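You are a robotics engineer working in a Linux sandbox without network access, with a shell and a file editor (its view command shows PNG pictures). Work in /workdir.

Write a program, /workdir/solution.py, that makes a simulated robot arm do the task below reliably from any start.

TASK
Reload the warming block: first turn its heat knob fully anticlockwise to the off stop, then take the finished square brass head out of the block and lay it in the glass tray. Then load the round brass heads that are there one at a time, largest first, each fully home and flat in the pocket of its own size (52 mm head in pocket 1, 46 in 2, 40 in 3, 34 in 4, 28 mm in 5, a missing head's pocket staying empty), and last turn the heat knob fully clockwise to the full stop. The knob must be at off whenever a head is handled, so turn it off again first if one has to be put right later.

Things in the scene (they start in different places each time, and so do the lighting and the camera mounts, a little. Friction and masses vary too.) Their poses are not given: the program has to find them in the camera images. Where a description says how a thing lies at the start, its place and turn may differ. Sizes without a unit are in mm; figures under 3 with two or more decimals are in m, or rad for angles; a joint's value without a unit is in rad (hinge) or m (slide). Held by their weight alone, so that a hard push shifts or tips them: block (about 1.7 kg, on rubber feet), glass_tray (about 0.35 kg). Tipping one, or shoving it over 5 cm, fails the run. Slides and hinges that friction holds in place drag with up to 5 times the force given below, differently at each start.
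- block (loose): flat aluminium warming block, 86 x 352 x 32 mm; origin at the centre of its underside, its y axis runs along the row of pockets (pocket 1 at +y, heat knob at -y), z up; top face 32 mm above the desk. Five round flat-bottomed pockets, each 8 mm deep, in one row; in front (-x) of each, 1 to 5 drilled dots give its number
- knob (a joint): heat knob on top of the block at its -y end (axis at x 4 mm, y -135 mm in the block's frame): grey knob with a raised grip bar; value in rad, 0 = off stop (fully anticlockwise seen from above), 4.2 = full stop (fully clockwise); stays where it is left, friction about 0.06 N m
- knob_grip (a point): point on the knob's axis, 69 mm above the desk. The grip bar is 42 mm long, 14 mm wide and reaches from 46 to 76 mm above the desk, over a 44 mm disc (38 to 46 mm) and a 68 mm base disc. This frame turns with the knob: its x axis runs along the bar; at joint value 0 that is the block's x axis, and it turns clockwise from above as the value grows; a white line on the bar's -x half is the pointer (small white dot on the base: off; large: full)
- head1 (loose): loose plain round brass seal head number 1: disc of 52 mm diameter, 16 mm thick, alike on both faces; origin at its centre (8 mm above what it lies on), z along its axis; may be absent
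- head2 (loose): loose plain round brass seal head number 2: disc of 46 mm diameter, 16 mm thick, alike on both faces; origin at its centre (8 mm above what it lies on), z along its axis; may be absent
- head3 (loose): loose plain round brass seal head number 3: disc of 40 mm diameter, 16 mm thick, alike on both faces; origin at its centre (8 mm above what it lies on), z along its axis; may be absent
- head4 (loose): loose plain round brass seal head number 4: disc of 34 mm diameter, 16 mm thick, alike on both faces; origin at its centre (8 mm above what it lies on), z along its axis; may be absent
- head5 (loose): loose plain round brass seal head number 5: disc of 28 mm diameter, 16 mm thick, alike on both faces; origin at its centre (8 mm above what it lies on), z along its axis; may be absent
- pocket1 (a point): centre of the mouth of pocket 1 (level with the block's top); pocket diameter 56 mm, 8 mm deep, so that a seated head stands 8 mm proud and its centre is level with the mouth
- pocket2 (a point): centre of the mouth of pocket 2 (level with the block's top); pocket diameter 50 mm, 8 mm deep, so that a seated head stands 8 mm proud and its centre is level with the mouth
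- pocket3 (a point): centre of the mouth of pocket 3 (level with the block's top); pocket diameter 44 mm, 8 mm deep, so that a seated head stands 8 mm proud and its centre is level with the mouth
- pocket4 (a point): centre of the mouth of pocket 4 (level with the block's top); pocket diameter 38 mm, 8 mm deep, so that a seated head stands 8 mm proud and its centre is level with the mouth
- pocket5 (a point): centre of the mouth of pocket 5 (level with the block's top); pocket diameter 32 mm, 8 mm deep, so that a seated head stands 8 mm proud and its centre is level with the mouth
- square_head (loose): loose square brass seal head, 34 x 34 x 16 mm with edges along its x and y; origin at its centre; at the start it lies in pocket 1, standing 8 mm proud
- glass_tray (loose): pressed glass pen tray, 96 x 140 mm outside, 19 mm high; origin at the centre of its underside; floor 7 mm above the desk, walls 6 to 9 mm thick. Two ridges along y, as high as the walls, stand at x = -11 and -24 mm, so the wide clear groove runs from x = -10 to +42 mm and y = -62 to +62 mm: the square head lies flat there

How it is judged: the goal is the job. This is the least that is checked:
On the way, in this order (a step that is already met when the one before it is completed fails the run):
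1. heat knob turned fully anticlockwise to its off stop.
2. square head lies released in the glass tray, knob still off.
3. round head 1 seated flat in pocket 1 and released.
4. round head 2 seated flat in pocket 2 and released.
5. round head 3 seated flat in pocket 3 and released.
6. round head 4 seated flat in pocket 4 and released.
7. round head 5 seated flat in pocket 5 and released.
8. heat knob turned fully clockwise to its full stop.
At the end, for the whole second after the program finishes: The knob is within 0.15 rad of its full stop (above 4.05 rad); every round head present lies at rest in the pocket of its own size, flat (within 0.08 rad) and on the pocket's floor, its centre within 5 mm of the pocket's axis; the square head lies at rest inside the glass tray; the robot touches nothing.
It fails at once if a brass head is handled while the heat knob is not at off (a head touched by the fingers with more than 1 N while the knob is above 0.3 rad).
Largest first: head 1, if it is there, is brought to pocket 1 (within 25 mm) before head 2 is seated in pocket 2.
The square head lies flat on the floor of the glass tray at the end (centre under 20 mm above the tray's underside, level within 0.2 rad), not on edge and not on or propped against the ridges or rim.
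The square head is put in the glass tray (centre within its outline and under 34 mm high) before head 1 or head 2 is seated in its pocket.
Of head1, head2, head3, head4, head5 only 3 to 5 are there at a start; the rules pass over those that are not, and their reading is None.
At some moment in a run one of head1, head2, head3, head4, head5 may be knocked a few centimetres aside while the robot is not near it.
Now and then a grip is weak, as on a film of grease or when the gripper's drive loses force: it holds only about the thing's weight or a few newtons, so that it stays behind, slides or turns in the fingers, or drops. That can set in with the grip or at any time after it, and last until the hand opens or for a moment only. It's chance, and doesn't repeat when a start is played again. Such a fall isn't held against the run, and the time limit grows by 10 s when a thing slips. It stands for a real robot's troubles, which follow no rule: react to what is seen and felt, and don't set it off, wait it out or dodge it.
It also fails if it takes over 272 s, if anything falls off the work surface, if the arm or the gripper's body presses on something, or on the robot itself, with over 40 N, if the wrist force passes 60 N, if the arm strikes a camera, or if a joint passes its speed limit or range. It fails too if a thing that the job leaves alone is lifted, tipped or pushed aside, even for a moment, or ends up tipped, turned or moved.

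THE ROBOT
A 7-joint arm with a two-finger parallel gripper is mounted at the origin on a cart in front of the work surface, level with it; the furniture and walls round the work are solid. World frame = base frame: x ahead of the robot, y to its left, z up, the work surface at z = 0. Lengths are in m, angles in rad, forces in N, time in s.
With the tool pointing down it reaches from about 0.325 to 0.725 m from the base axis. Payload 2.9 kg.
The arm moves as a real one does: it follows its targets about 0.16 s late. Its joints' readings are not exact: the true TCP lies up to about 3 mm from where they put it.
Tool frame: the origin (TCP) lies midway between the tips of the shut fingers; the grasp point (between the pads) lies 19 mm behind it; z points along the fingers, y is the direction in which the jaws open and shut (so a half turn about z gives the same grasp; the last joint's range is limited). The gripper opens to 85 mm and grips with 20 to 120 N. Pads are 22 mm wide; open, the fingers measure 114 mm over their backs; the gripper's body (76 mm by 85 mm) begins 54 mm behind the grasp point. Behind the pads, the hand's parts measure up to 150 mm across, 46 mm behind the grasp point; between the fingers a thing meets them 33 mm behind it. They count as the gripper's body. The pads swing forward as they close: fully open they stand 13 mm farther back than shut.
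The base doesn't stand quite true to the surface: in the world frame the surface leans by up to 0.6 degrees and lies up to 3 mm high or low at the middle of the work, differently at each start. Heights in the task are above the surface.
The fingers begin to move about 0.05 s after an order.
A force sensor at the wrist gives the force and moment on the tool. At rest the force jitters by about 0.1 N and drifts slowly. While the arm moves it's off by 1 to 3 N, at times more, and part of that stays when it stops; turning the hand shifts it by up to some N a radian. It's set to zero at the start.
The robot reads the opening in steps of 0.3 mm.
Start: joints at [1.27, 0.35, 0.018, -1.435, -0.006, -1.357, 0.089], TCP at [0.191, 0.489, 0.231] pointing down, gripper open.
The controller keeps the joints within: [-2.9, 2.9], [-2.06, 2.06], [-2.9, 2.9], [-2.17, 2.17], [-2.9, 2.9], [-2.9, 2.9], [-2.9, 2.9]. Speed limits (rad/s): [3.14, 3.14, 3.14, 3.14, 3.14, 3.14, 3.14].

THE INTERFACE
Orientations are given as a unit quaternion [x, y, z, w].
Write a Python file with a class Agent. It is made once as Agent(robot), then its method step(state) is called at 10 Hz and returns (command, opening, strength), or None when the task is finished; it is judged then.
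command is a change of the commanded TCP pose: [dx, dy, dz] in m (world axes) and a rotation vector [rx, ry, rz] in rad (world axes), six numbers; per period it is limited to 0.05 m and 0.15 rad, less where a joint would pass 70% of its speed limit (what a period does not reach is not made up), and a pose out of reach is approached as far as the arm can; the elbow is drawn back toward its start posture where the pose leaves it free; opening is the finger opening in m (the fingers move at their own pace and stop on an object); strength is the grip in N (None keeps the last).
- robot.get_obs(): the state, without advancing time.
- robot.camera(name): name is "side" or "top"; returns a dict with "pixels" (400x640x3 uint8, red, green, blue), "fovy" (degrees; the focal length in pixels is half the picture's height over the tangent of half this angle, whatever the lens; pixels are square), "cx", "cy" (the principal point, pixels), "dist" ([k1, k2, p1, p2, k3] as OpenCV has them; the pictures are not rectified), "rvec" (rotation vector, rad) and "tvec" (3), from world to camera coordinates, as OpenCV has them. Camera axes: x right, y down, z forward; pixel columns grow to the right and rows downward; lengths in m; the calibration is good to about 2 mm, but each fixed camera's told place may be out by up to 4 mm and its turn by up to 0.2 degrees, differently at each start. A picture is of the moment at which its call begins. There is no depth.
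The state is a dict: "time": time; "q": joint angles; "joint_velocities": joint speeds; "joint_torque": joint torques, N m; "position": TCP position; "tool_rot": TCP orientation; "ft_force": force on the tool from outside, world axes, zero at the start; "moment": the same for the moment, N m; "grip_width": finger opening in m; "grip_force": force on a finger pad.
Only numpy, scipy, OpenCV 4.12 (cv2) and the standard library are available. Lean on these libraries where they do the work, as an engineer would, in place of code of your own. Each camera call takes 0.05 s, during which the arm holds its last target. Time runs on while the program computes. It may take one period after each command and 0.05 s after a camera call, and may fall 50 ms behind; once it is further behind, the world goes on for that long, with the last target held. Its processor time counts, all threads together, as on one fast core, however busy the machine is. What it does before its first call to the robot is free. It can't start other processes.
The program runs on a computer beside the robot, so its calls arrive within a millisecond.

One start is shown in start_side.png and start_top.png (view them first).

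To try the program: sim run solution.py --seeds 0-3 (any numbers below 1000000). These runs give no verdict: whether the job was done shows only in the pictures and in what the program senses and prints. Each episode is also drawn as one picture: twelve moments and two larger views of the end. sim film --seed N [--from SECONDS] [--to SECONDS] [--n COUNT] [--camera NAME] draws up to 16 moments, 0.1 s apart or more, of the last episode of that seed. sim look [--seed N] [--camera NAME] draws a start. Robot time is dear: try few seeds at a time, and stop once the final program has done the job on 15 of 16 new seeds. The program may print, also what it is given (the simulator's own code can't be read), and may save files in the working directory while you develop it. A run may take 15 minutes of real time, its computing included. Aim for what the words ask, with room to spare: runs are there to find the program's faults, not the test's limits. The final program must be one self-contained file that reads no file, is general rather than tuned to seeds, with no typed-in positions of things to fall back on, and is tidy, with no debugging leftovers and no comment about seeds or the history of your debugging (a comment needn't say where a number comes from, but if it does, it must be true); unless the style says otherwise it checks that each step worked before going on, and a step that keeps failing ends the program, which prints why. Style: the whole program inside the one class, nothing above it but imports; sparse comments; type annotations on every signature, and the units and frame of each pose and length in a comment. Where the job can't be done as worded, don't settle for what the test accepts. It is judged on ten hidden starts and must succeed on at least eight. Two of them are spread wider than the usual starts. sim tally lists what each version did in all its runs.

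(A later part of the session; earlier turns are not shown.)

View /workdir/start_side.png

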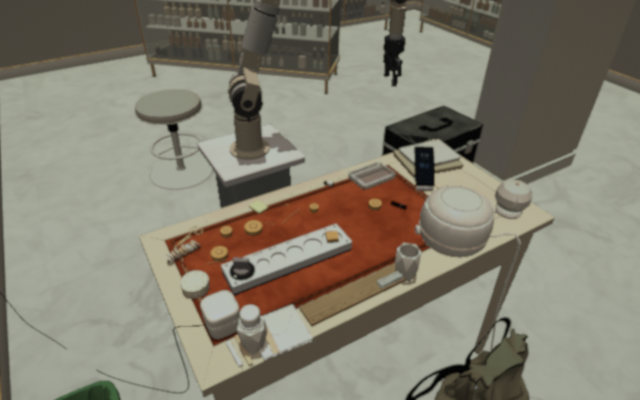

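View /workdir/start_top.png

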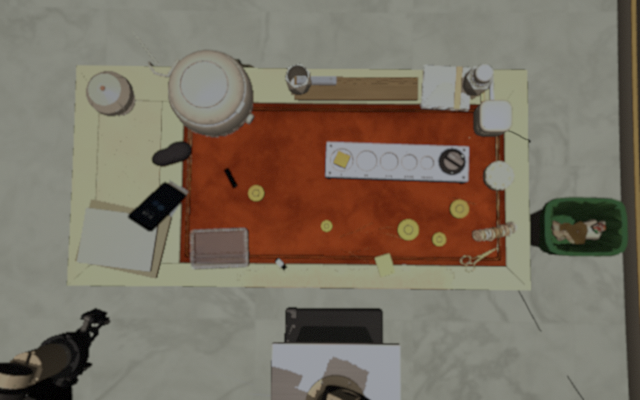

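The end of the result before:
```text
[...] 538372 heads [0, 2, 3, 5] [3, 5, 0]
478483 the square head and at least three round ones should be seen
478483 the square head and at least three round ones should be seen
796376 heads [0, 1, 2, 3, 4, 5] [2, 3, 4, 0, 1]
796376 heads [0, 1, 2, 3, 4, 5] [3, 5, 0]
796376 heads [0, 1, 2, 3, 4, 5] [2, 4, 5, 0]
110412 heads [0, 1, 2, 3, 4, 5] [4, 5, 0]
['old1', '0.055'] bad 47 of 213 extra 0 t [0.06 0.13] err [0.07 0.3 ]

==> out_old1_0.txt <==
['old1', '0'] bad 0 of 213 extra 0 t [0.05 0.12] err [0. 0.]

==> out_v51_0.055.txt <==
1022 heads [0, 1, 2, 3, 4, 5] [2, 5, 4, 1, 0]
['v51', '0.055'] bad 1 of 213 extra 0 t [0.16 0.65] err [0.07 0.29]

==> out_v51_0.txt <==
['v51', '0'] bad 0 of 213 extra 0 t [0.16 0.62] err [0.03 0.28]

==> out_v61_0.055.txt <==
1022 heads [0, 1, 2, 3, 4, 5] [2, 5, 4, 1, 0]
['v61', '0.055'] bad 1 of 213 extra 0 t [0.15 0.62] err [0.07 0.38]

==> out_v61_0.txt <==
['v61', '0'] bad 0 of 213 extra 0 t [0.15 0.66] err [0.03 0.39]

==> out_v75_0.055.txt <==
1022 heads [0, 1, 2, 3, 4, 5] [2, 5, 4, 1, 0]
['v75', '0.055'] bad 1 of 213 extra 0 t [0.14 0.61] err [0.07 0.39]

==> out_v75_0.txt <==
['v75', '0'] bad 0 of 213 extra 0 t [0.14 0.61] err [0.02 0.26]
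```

```bash
cd /workdir && rm out_*; sed 's/np.minimum(darkest, 0.06)/np.minimum(darkest, 0.09)/' v51.py > v51c.py; for m in v75 v61 v51 v51c; do OMP_NUM_THREADS=1 python3 fl2.py $m 0.1 > out_${m}.txt 2>&1 & done; wait; tail -n 14 out_*
```

```text
==> out_v51.txt <==
1022 heads [0, 1, 2, 3, 4, 5] [5, 2, 4, 1, 0]
['v51', '0.1'] bad 1 of 213 extra 0 t [0.13 0.46] err [0.08 0.52]

==> out_v51c.txt <==
1022 heads [0, 1, 2, 3, 4, 5] [5, 2, 4, 1, 0]
['v51c', '0.1'] bad 1 of 213 extra 0 t [0.13 0.48] err [0.08 0.52]

==> out_v61.txt <==
1022 heads [0, 1, 2, 3, 4, 5] [5, 2, 4, 1, 0]
['v61', '0.1'] bad 1 of 213 extra 0 t [0.12 0.42] err [0.08 0.45]

==> out_v75.txt <==
1 the square head and at least three round ones should be seen
1022 heads [0, 1, 2, 3, 4, 5] [5, 2, 4, 1, 0]
1069 heads [0, 2, 3, 4, 5] [4, 3, 5, 0]
['v75', '0.1'] bad 3 of 213 extra 2 t [0.12 0.41] err [0.08 0.5 ]
```

```bash
cd /workdir && cp v51.py solution.py && python3 -c "
exec(open('ed.py').read()); save()" && cat > fz.py <<'EOF'
import pickle,glob,numpy as np,cv2,lk2
from solution import Agent
np.set_printoptions(precision=3,suppress=True,linewidth=200)
class R:
    def camera(s,n): return s.c
r=R()
p=pickle.load(open(glob.glob('logs/*942973.pics')[0],'rb'))
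r.c=p[0][1]; v=Agent(r); v.survey()
r.c=p[3][1]; v.shoot(); v.match_heads(); print(v.heads[3])
r.c=dict(lk2.cams())[1022]; v=Agent(r); v.survey()
for n,h in v.heads.items(): print(n,h['xy'],np.median(v.rectify(np.append(h['xy'],0),h['top'],(.008,.008),.002).reshape(-1,3),0))
cv2.imwrite('k.png',cv2.resize(r.c['pixels'][60:320,120:560,::-1],None,fx=2.5,fy=2.5))
EOF
python3 fz.py; sed -i 's/v.find_brass()/v.find_heads()/' lk.py; python3 lk.py
```

View /workdir/k.png

```text
{'xy': array([ 0.564, -0.003]), 'top': 0.04, 'size': np.float64(0.0398014560801235), 'corners': np.float64(0.0001829154109531102), 'rough': np.float64(0.000259622954716095), 'yaw': np.float64(0.17258553888500172), 'brass': np.float64(1.0)}
5 [ 0.445 -0.009] [0.758 0.508 0.17 ]
2 [ 0.426 -0.089] [0.686 0.46  0.166]
4 [ 0.404 -0.187] [0.708 0.48  0.168]
1 [ 0.395 -0.258] [0.716 0.481 0.169]
3 [0.495 0.225] [0.424 0.274 0.093]
0 [0.547 0.032] [0.823 0.543 0.176]
looks/   5 upright [(0.028, array([ 0.427, -0.393,  0.   ]))]
looks/  20 0 [0.68 0.12] 38.6 2.4 0.9
looks/1000 upright [(0.028, array([ 0.421, -0.417,  0.   ]))]
looks/1016 4 [ 0.32 -0.27] 32.0 0.0 0.3
looks/1037 0 [0.64 0.07] 38.6 2.4 0.8
looks/1041 2 [ 0.32 -0.29] 44.1 0.0 0.3
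looks/1041 upright [(0.028, array([ 0.40117645, -0.39929411,  0.21866896]))]
looks/1044 upright [(0.028, array([ 0.405, -0.398,  0.   ]))]
looks/1068 upright [(0.028, array([ 0.419, -0.384,  0.   ]))]
looks/1087 2 [ 0.33 -0.29] 44.2 0.3 0.3
looks/1104 0 [0.64 0.05] 37.3 2.1 0.9
looks/1136 upright [(0.028, array([ 0.391, -0.375,  0.   ]))]
looks/1139 upright [(0.028, array([ 0.452, -0.384,  0.   ]))]
[ 0.503 -0.168 -0.163  0.324  0.204 -0.185  1.012  0.087  0.344  4.     0.397  0.052]
[0.685 0.051 0.153 0.48  0.365 0.165 3.002 0.546 0.941 6.    0.512 1.39 ]
```

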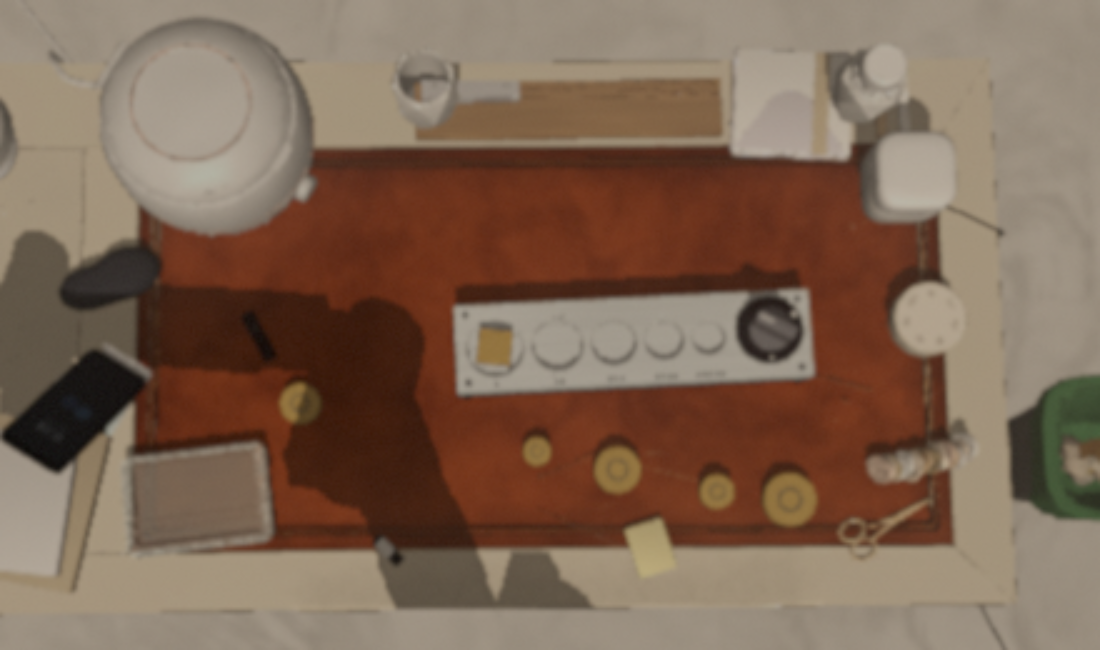

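```bash
cd /workdir && cat dbg.py inj3.py > t.py; sim run t.py --seeds 1081
```

```text
seed 1081: ran (185.53 s, 3.73 s of it while the program computed)
  peaks (forces smoothed over 0.04 s; joint_speed as a share of its limit): {'wrist_N': 18.04, 'joint_speed': 0.45}
  printed:
    0.0 blk [ 562.5  -23.  -139.8] k1.22 0:[582 112] 3:[ 493 -336] 4:[485 158] 5:[ 402 -190]
    13.1 blk [ 562.3  -23.  -141. ] k0.00 0:[582 112] 3:[ 493 -336] 4:[485 158] 5:[ 402 -190]
    32.2 blk [ 562.3  -23.1 -141. ] 0:home[19.5 -7.7] 3:[ 493 -336] 4:[485 158] 5:[ 402 -190]
       insert 2.3s hang 7.3 touches [[0.1, -0.1, 1.0]] inn [1.4, -0.4, -0.4, -0.2, -0.1, 0.0, 0.2, -2.4]
    51.9 blk [ 562.3  -23.1 -140.9] 0:home[19.5 -7.8] 3:home[-0.8  0.7] 4:[548 197] 5:[ 402 -190]
       insert 2.0s hang 8.9 touches [[0.0, -0.1, 0.3]] inn [-0.0, 1.2]
    70.0 blk [ 562.3  -23.  -140.9] 0:home[19.4 -7.7] 3:home[-0.9  0.8] 4:home[ 0.4 -0.6] 5:[ 402 -190]
       insert 2.4s hang 8.9 touches [[0.1, 0.4, 0.2]] inn [0.1, 0.7]
    88.3 blk [ 562.3  -23.  -140.8] 0:home[19.5 -7.6] 3:home[-0.8  0.8] 4:home[ 0.3 -0.7] 5:home[-0.2 -0. ]
    114.2 blk [ 562.1  -23.  -142.9] k1.05 0:home[19.7 -7.6] 3:home[-0.8  0.7] 4:home[ 0.3 -0.8] 5:home[-0.2 -0.3]
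    INJ: unseat 5
    139.6 blk [ 562.1  -23.  -143.3] k0.00 0:home[19.6 -7.6] 3:home[-0.8  0.7] 4:home[ 0.2 -0.6] 5:[551 -97]
       insert 2.2s hang 9.1 touches [[0.0, 0.0, -0.0]] inn [-0.2, 0.5, -0.4, -0.1, 0.4, 0.4, -0.1, 0.1, -0.0, -0.1, 0.1, 0.4, 0.4, -0.1]
    157.9 blk [ 562.1  -23.  -143.2] 0:home[19.6 -7.6] 3:home[-0.9  0.7] 4:home[ 0.3 -0.8] 5:home[-0.1  0.1]
    183.7 blk [ 561.8  -22.9 -145.1] k1.08 0:home[19.5 -7.7] 3:home[-0.8  0.6] 4:home[ 0.3 -0.6] 5:home[-0.2 -0.2]
    Done: square head in the tray, round heads seated, knob at full.
    log 1799230931947046681 warp [ 1.   0.9 -0.9 -2.1  0.  -0. ]
seed 1081 drawn, picture: /workdir/pics/film_59_1081.png
1 run
```

```bash
cd /workdir && awk 'length>120{print FILENAME": "FNR}' solution.py; md5sum solution.py; sim run solution.py --seeds 200-203
cat > ends.py <<'EOF'
import sys,glob,os,cv2,numpy as np
rows=[]
for s in sys.argv[1:]:
    im=cv2.imread(max(glob.glob(f'pics/film_*_{s}.png'),key=os.path.getmtime))
    top=cv2.resize(im[675+50:675+340,90:540],None,fx=1.7,fy=1.7,interpolation=cv2.INTER_CUBIC)
    side=cv2.resize(im[675+130:675+420,700:1080],None,fx=1.7,fy=1.7,interpolation=cv2.INTER_CUBIC)
    r=np.hstack([top,side]); cv2.putText(r,s,(5,25),0,.9,(255,0,0),2); rows.append(r)
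cv2.imwrite('ends.png',np.vstack(rows))
EOF
python3 ends.py 200 201 202 203
```

View /workdir/ends.png

```text
31e48a4a9e45822cfd3d8a0faf63401d  solution.py
seed 200: ran (149.32 s, 1.88 s of it while the program computed)
  peaks (forces smoothed over 0.04 s; joint_speed as a share of its limit): {'wrist_N': 16.63, 'joint_speed': 0.51}
  printed:
    Done: square head in the tray, round heads seated, knob at full.
seed 201: ran (128.26 s, 1.61 s of it while the program computed)
  peaks (forces smoothed over 0.04 s; joint_speed as a share of its limit): {'wrist_N': 17.36, 'joint_speed': 0.46}
  printed:
    Done: square head in the tray, round heads seated, knob at full.
seed 202: ran (142.2 s, 2.35 s of it while the program computed)
  peaks (forces smoothed over 0.04 s; joint_speed as a share of its limit): {'wrist_N': 17.26, 'joint_speed': 0.46}
  printed:
    37.6 s, moving head 1: nothing was felt where it should be
    Done: square head in the tray, round heads seated, knob at full.
seed 203: ran (152.84 s, 2.49 s of it while the program computed)
  peaks (forces smoothed over 0.04 s; joint_speed as a share of its limit): {'wrist_N': 15.43, 'joint_speed': 0.52}
  printed:
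    Done: square head in the tray, round heads seated, knob at full.
seed 200 drawn, picture: /workdir/pics/film_63_200.png
seed 201 drawn, picture: /workdir/pics/film_63_201.png
seed 202 drawn, picture: /workdir/pics/film_63_202.png
seed 203 drawn, picture: /workdir/pics/film_63_203.png
4 run
```

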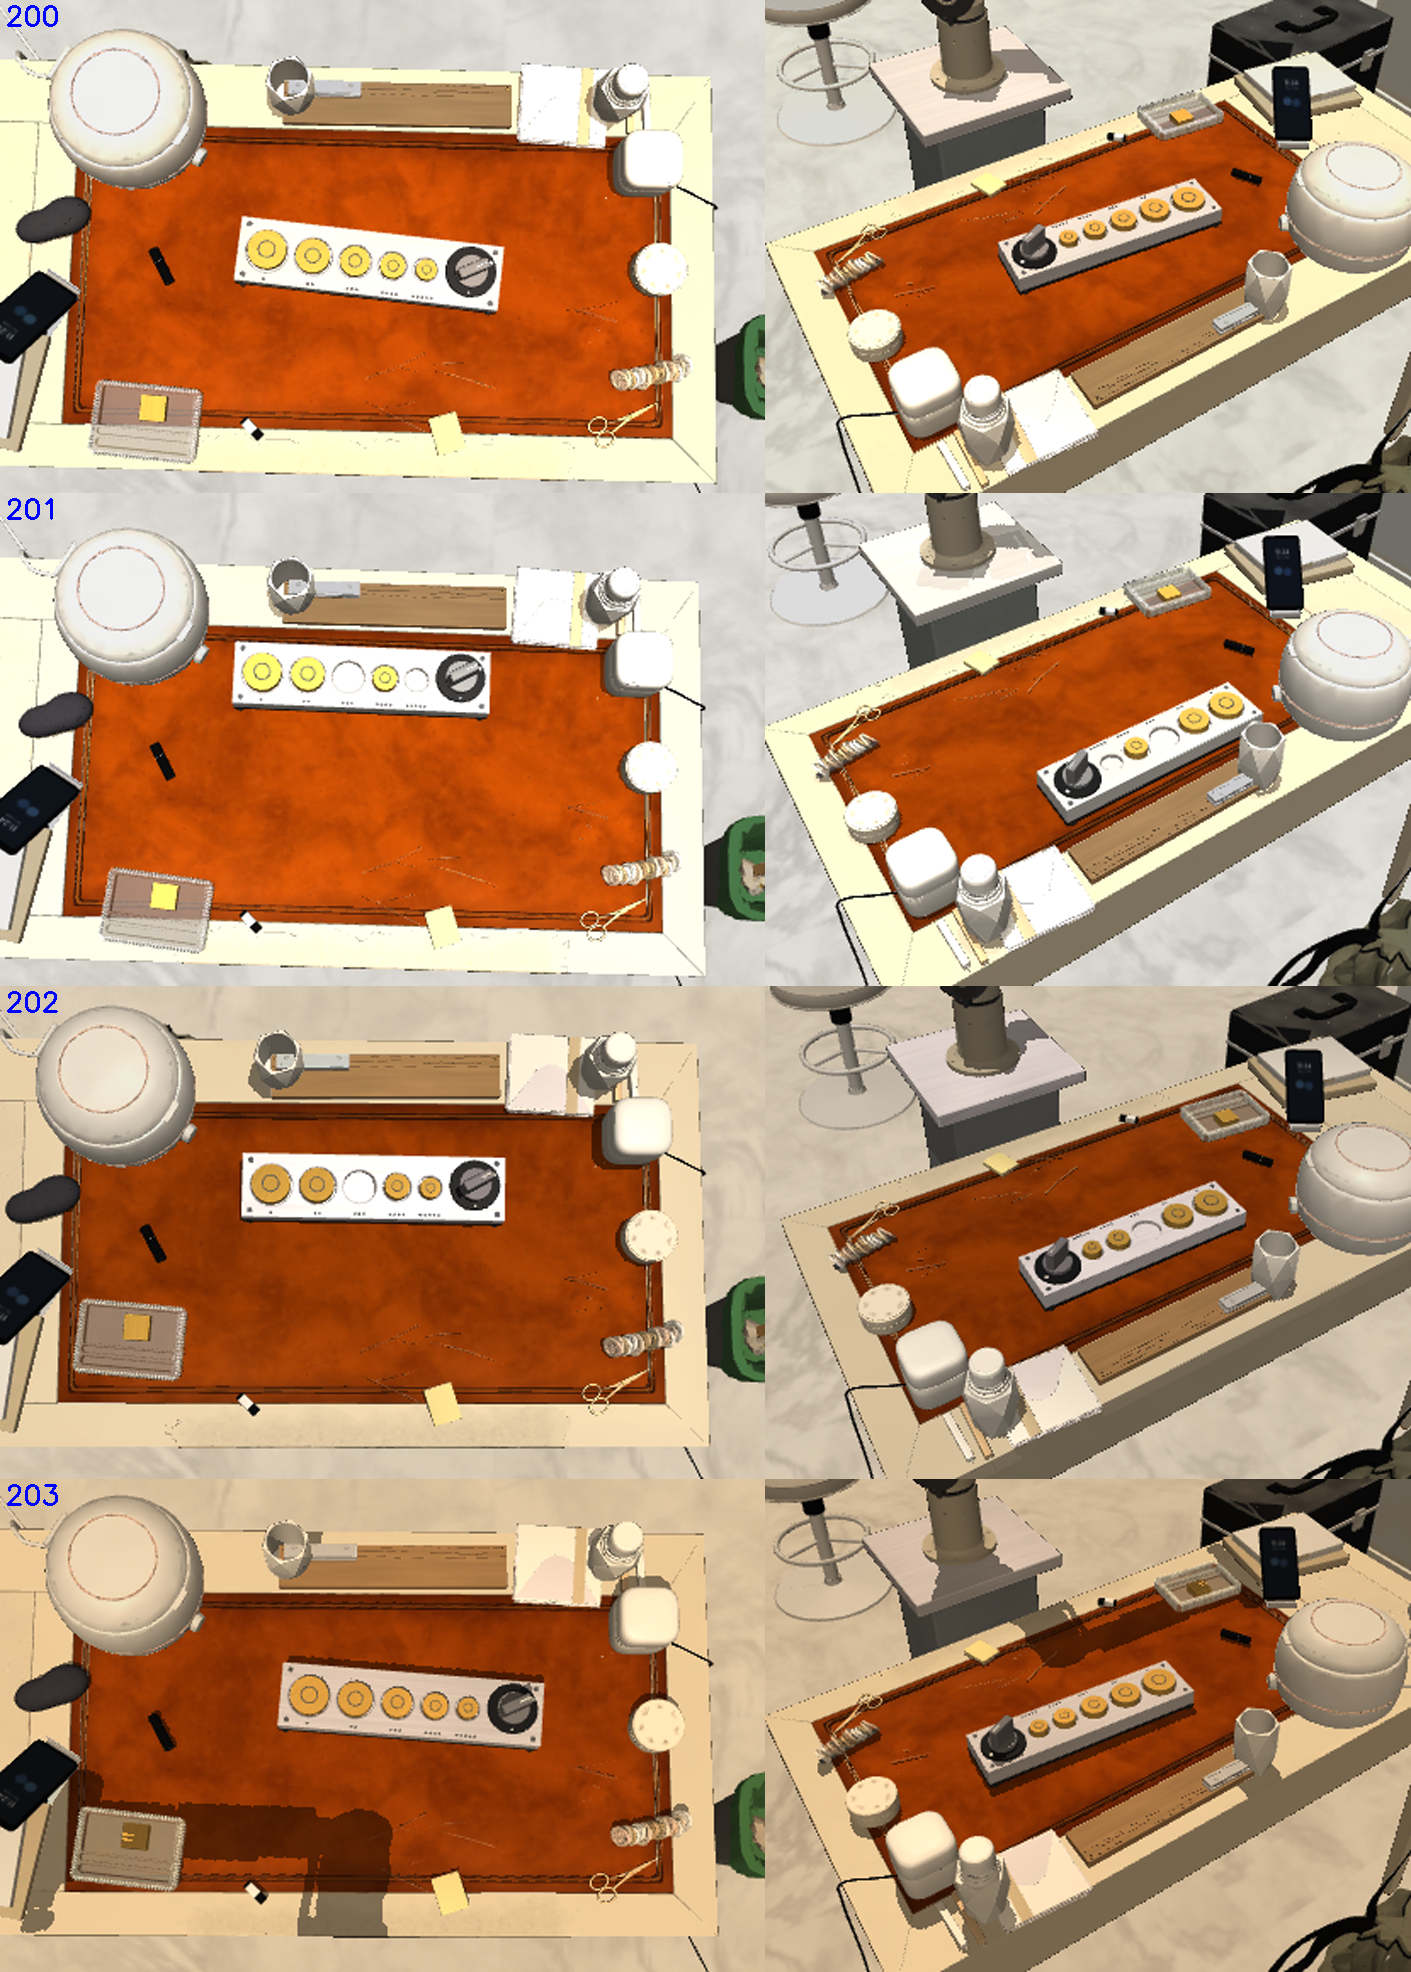

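```bash
cd /workdir && sim film --seed 202 --from 30 --to 39 --n 6 --camera top; sim run solution.py --seeds 204-207; python3 ends.py 204 205 206 207
```

View /workdir/ends.png

```text
picture: /workdir/pics/part_1_202.png
seed 204: ran (112.72 s, 1.67 s of it while the program computed)
  peaks (forces smoothed over 0.04 s; joint_speed as a share of its limit): {'wrist_N': 19.63, 'joint_speed': 0.47}
  printed:
    Done: square head in the tray, round heads seated, knob at full.
seed 205: ran (144.94 s, 2.04 s of it while the program computed)
  peaks (forces smoothed over 0.04 s; joint_speed as a share of its limit): {'wrist_N': 17.2, 'joint_speed': 0.48}
  printed:
    74.3 s, moving head 2: it slipped from the fingers
    Done: square head in the tray, round heads seated, knob at full.
seed 206: ran (134.07 s, 1.67 s of it while the program computed)
  peaks (forces smoothed over 0.04 s; joint_speed as a share of its limit): {'wrist_N': 17.98, 'joint_speed': 0.48}
  printed:
    Done: square head in the tray, round heads seated, knob at full.
seed 207: ran (159.49 s, 2.39 s of it while the program computed)
  peaks (forces smoothed over 0.04 s; joint_speed as a share of its limit): {'wrist_N': 16.45, 'joint_speed': 0.49}
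  printed:
    56.1 s, moving head 2: it slipped from the fingers
    Done: square head in the tray, round heads seated, knob at full.
seed 204 drawn, picture: /workdir/pics/film_67_204.png
seed 205 drawn, picture: /workdir/pics/film_67_205.png
seed 206 drawn, picture: /workdir/pics/film_67_206.png
seed 207 drawn, picture: /workdir/pics/film_67_207.png
4 run
```

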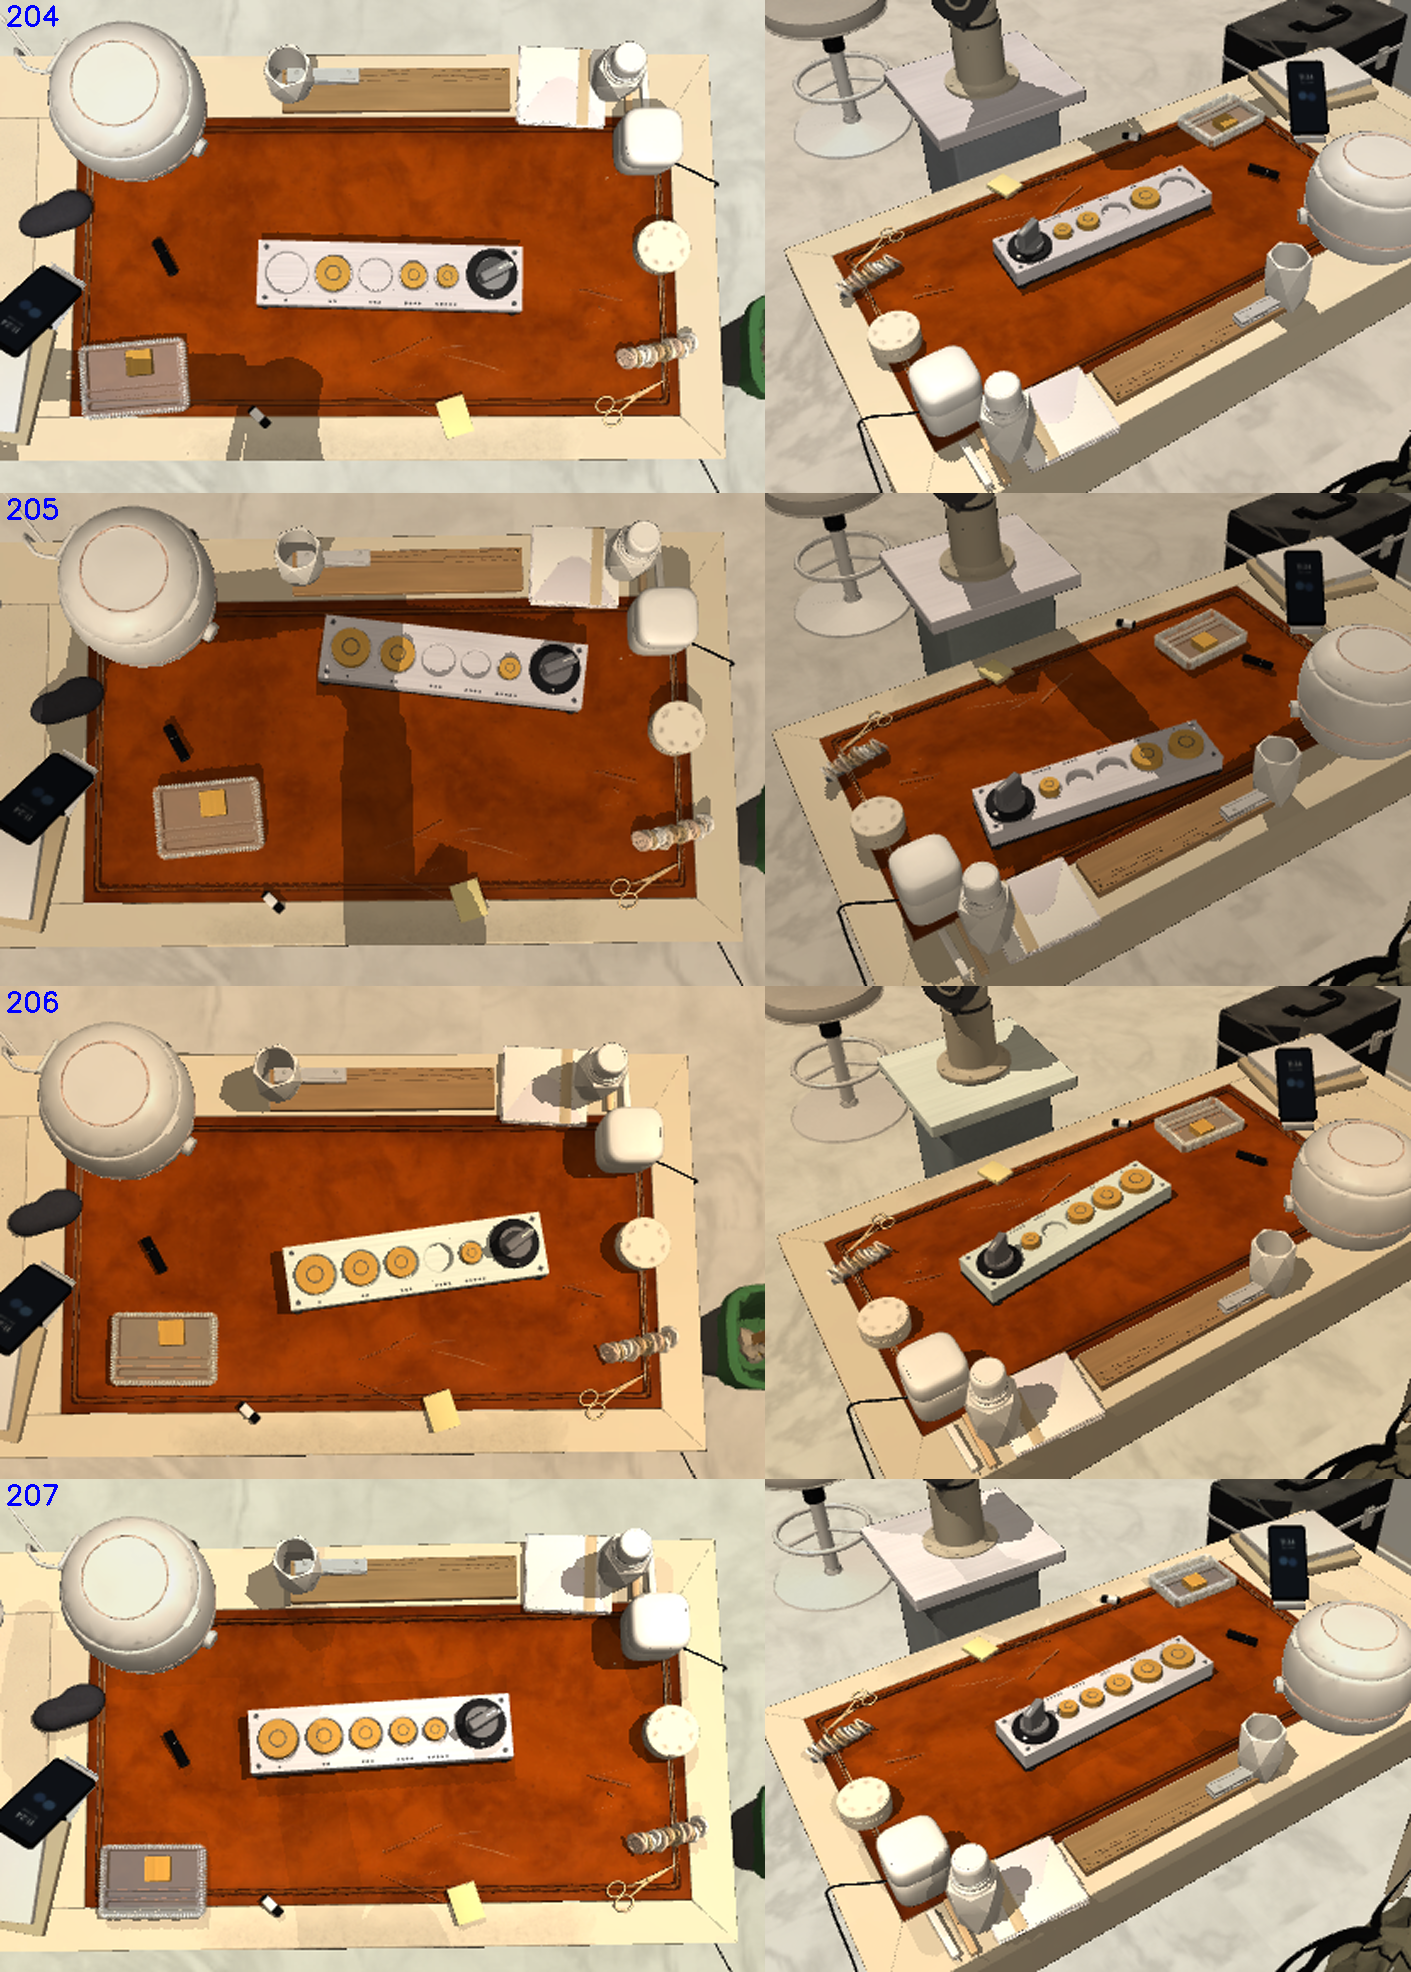

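```bash
cd /workdir && python3 - <<'EOF'
import cv2,numpy as np
im=cv2.imread('pics/film_67_204.png')
a=cv2.resize(im[675+235:675+310,125:225],None,fx=6,fy=6,interpolation=cv2.INTER_CUBIC)
b=cv2.resize(im[675+165:675+240,920:1020],None,fx=6,fy=6,interpolation=cv2.INTER_CUBIC)
p=cv2.imread('pics/part_1_202.png'); p=cv2.resize(p,(1200,int(p.shape[0]*1200/p.shape[1])))
cv2.imwrite('k.png',np.vstack([np.hstack([a,b]),p]))
EOF
sim run solution.py --seeds 208-211; python3 ends.py 208 209 210 211
```

View /workdir/k.png

View /workdir/ends.png

```text
seed 208: ran (114.32 s, 1.68 s of it while the program computed)
  peaks (forces smoothed over 0.04 s; joint_speed as a share of its limit): {'wrist_N': 17.12, 'joint_speed': 0.48}
  printed:
    Done: square head in the tray, round heads seated, knob at full.
seed 209: ran (155.42 s, 2.27 s of it while the program computed)
  peaks (forces smoothed over 0.04 s; joint_speed as a share of its limit): {'wrist_N': 17.86, 'joint_speed': 0.46}
  printed:
    Done: square head in the tray, round heads seated, knob at full.
seed 210: ran (134.63 s, 4.23 s of it while the program computed)
  peaks (forces smoothed over 0.04 s; joint_speed as a share of its limit): {'wrist_N': 20.28, 'joint_speed': 0.51}
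  printed:
    Done: square head in the tray, round heads seated, knob at full.
seed 211: ran (131.22 s, 1.62 s of it while the program computed)
  peaks (forces smoothed over 0.04 s; joint_speed as a share of its limit): {'wrist_N': 18.55, 'joint_speed': 0.53}
  printed:
    Done: square head in the tray, round heads seated, knob at full.
seed 208 drawn, picture: /workdir/pics/film_71_208.png
seed 209 drawn, picture: /workdir/pics/film_71_209.png
seed 210 drawn, picture: /workdir/pics/film_71_210.png
seed 211 drawn, picture: /workdir/pics/film_71_211.png
4 run
```

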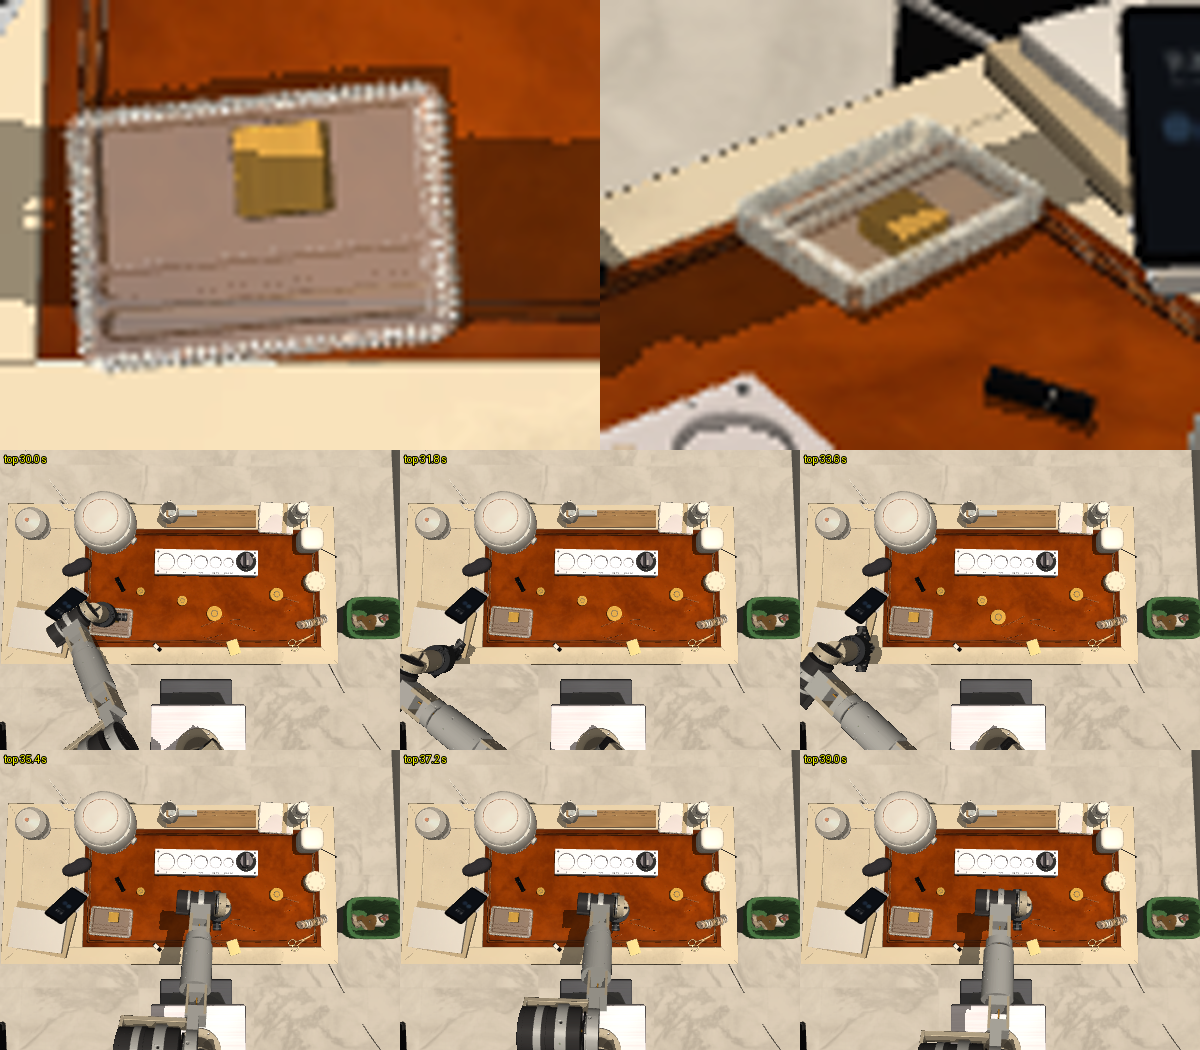

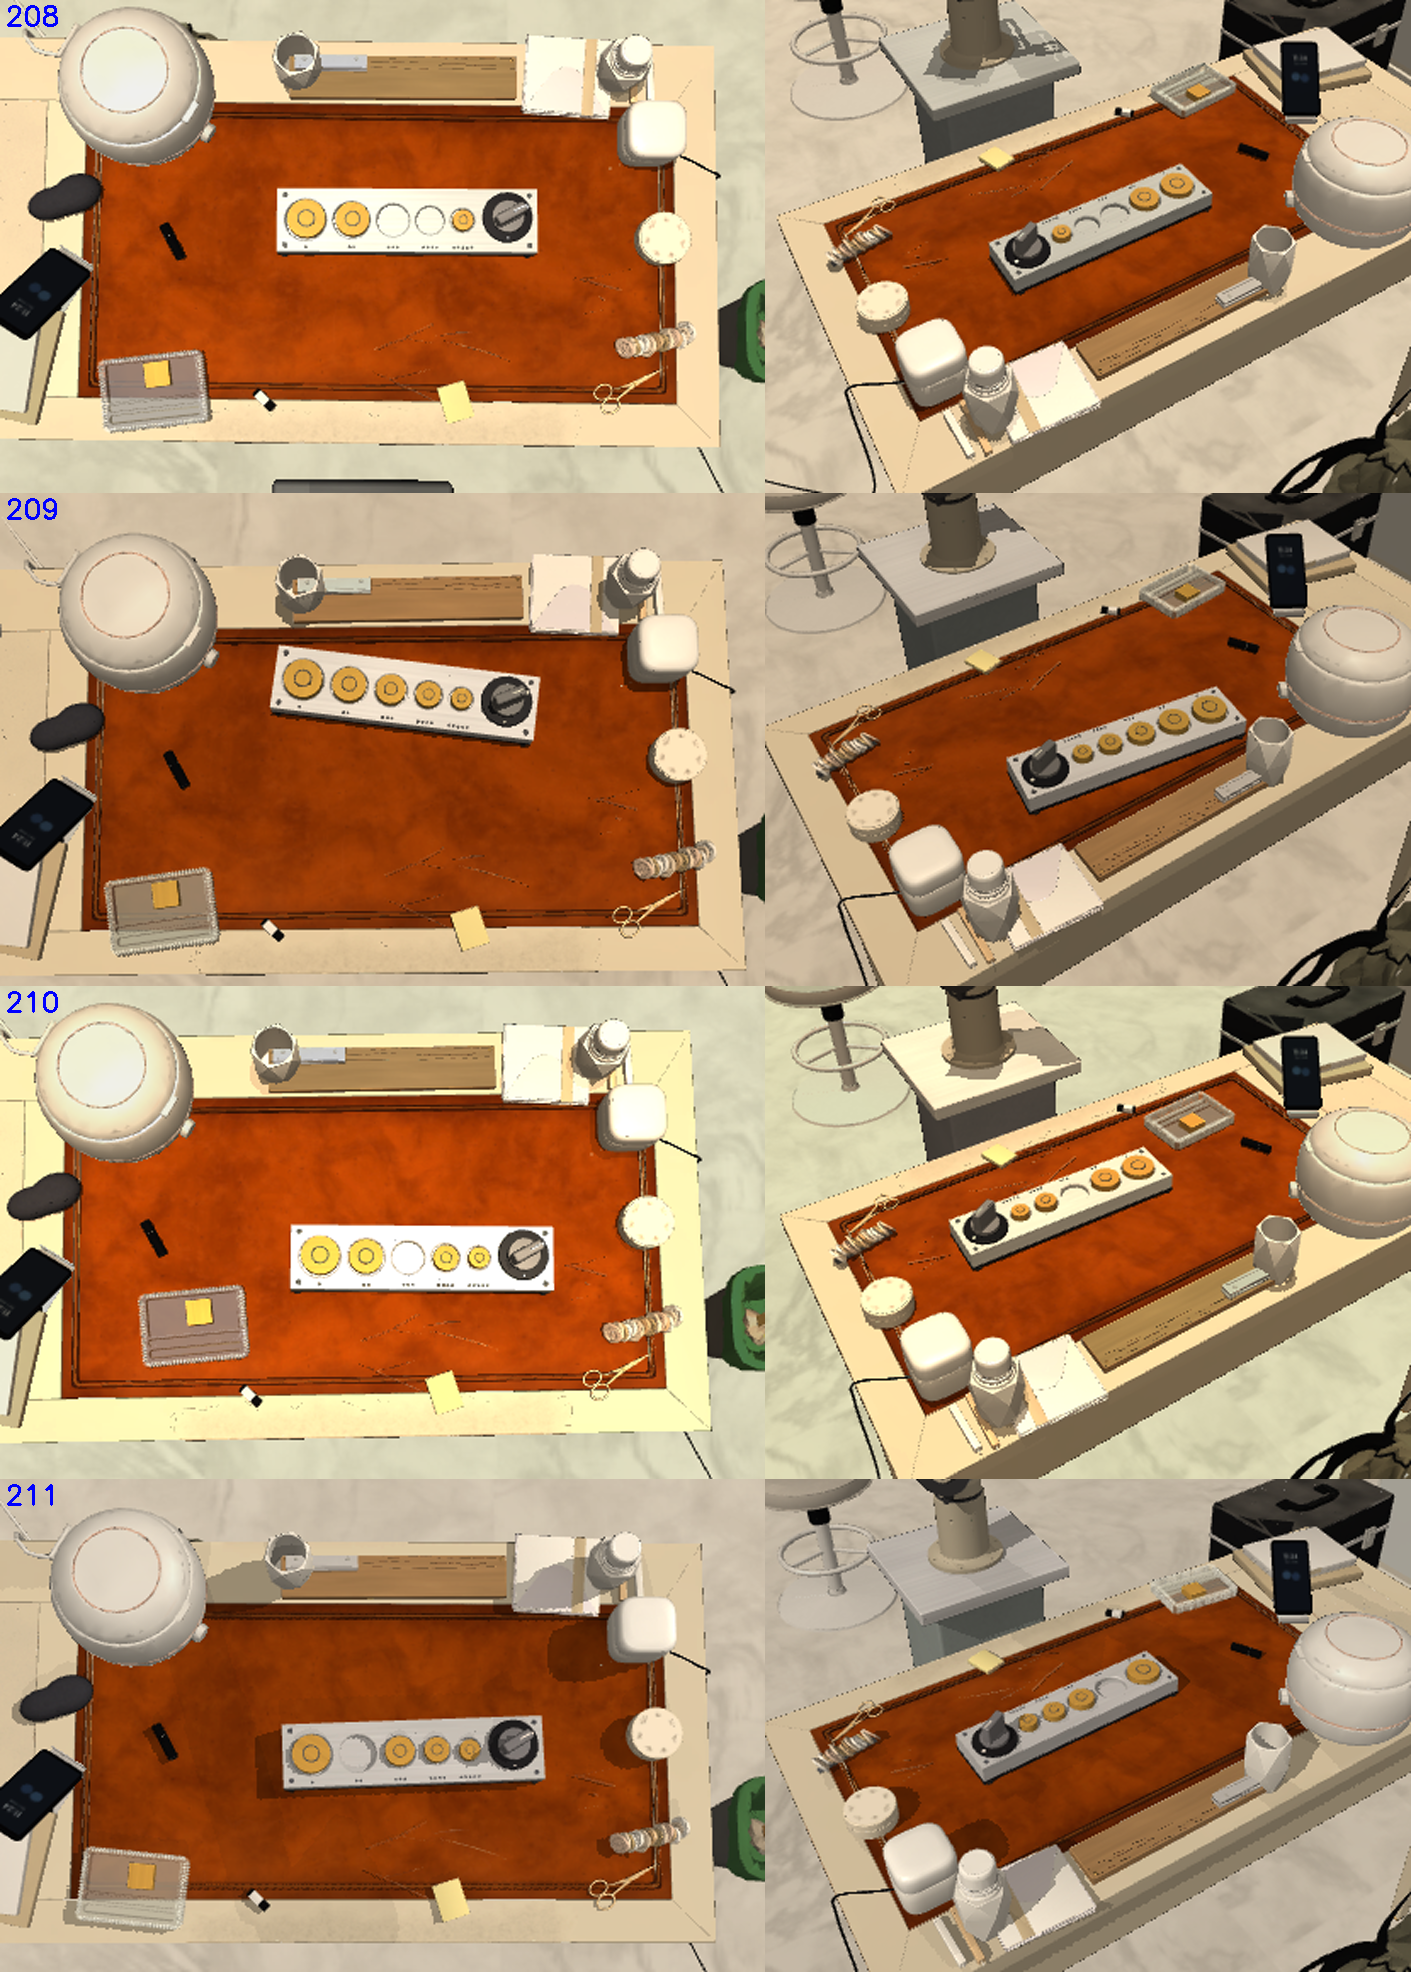

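```bash
cd /workdir && sim run solution.py --seeds 212-215; python3 ends.py 212 213 214 215; md5sum solution.py; sim tally
```

View /workdir/ends.png

```text
seed 212: ran (149.02 s, 2.57 s of it while the program computed)
  peaks (forces smoothed over 0.04 s; joint_speed as a share of its limit): {'wrist_N': 16.83, 'joint_speed': 0.48}
  printed:
    Done: square head in the tray, round heads seated, knob at full.
seed 213: ran (138.21 s, 4.01 s of it while the program computed)
  peaks (forces smoothed over 0.04 s; joint_speed as a share of its limit): {'wrist_N': 15.63, 'joint_speed': 0.39}
  printed:
    Done: square head in the tray, round heads seated, knob at full.
seed 214: ran (173.29 s, 5.34 s of it while the program computed)
  peaks (forces smoothed over 0.04 s; joint_speed as a share of its limit): {'wrist_N': 16.88, 'joint_speed': 0.48}
  printed:
    60.2 s, moving head 2: it slipped from the fingers
    124.2 s, moving head 5: it slipped from the fingers
    Done: square head in the tray, round heads seated, knob at full.
seed 215: ran (144.67 s, 2.22 s of it while the program computed)
  peaks (forces smoothed over 0.04 s; joint_speed as a share of its limit): {'wrist_N': 18.17, 'joint_speed': 0.38}
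  printed:
    24.5 s, moving the square head: it slipped from the fingers
    Done: square head in the tray, round heads seated, knob at full.
seed 212 drawn, picture: /workdir/pics/film_75_212.png
seed 213 drawn, picture: /workdir/pics/film_75_213.png
seed 214 drawn, picture: /workdir/pics/film_75_214.png
seed 215 drawn, picture: /workdir/pics/film_75_215.png
4 run
31e48a4a9e45822cfd3d8a0faf63401d  solution.py
versions 1-1: 40 runs
version 2, e1.py: 1 runs, on seeds 0; peak wrist force 26 N, highest fall 0 mm
version 3, dbg.py: 1 runs, on seeds 2; peak wrist force 19 N, highest fall 0 mm
version 4, dbg.py: 1 runs, on seeds 2; peak wrist force 16 N, highest fall 0 mm
version 5, dbg.py: 1 runs, on seeds 2; peak wrist force 19 N, highest fall 0 mm
version 6, t.py: 2 runs, on seeds 11-12; peak wrist force 19 N, highest fall 0 mm
version 7, t.py: 2 runs, on seeds 3,5; peak wrist force 33 N, highest fall 51 mm
version 8, t.py: 2 runs, on seeds 16,20; peak wrist force 43 N, highest fall 45 mm
version 9, dbg.py: 4 runs, on seeds 100-103; peak wrist force 25 N, highest fall 0 mm
version 10, dbg.py: 3 runs, on seeds 101,1037,1130; peak wrist force 18 N, highest fall 0 mm
version 11, t.py: 1 runs, on seeds 1081; peak wrist force 18 N, highest fall 0 mm
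version 12, t.py: 1 runs, on seeds 1081; peak wrist force 18 N, highest fall 0 mm
version 13, solution.py as it stands: 16 runs, on seeds 200-215; peak wrist force 20 N, highest fall 1 mm
```

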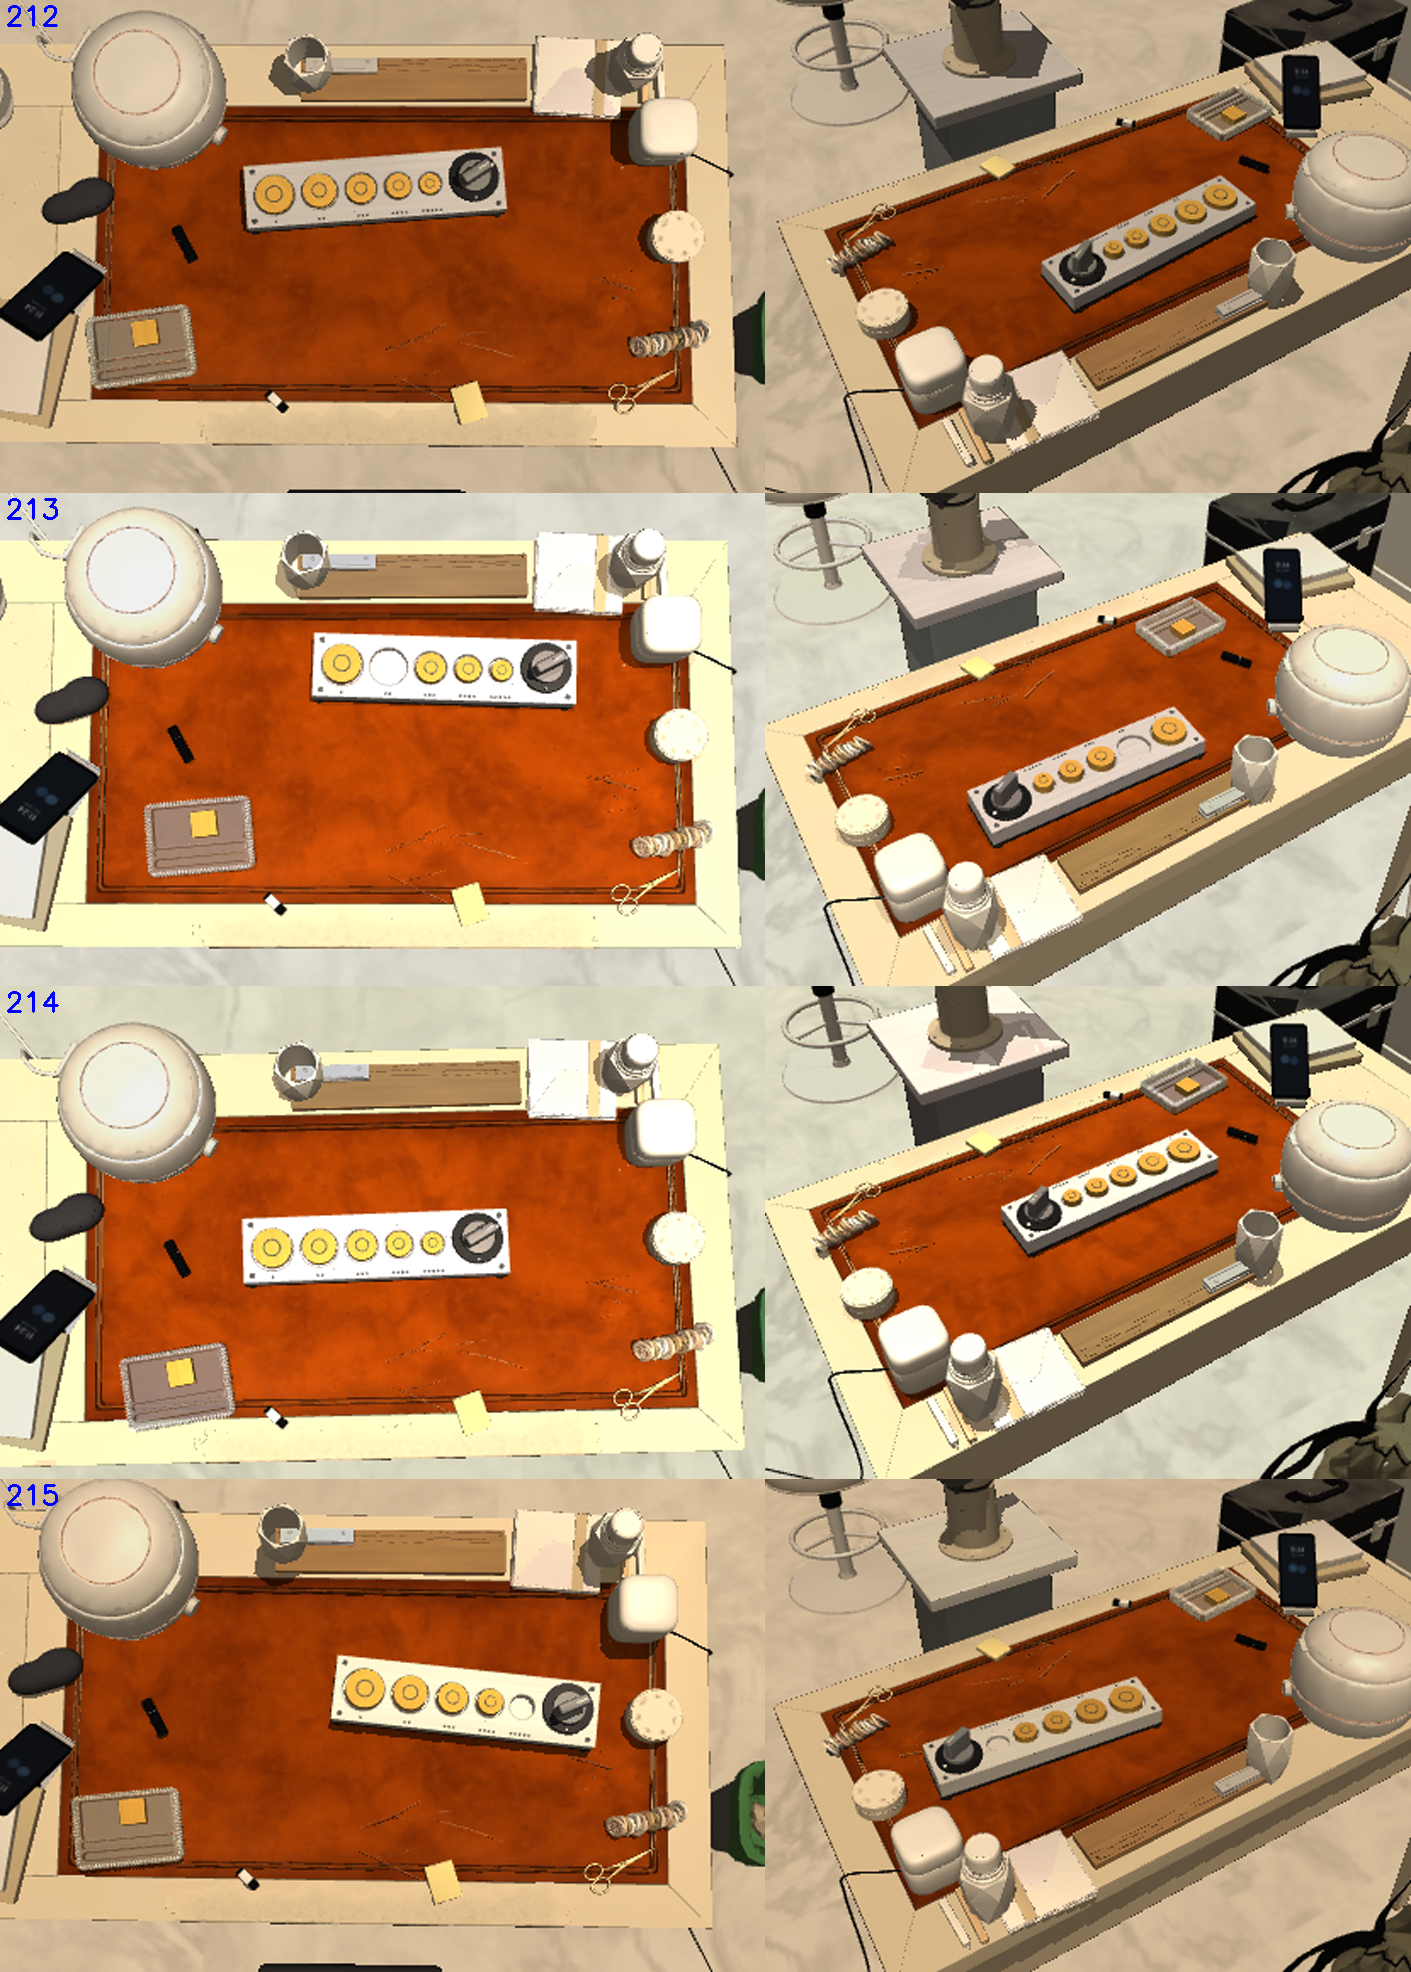

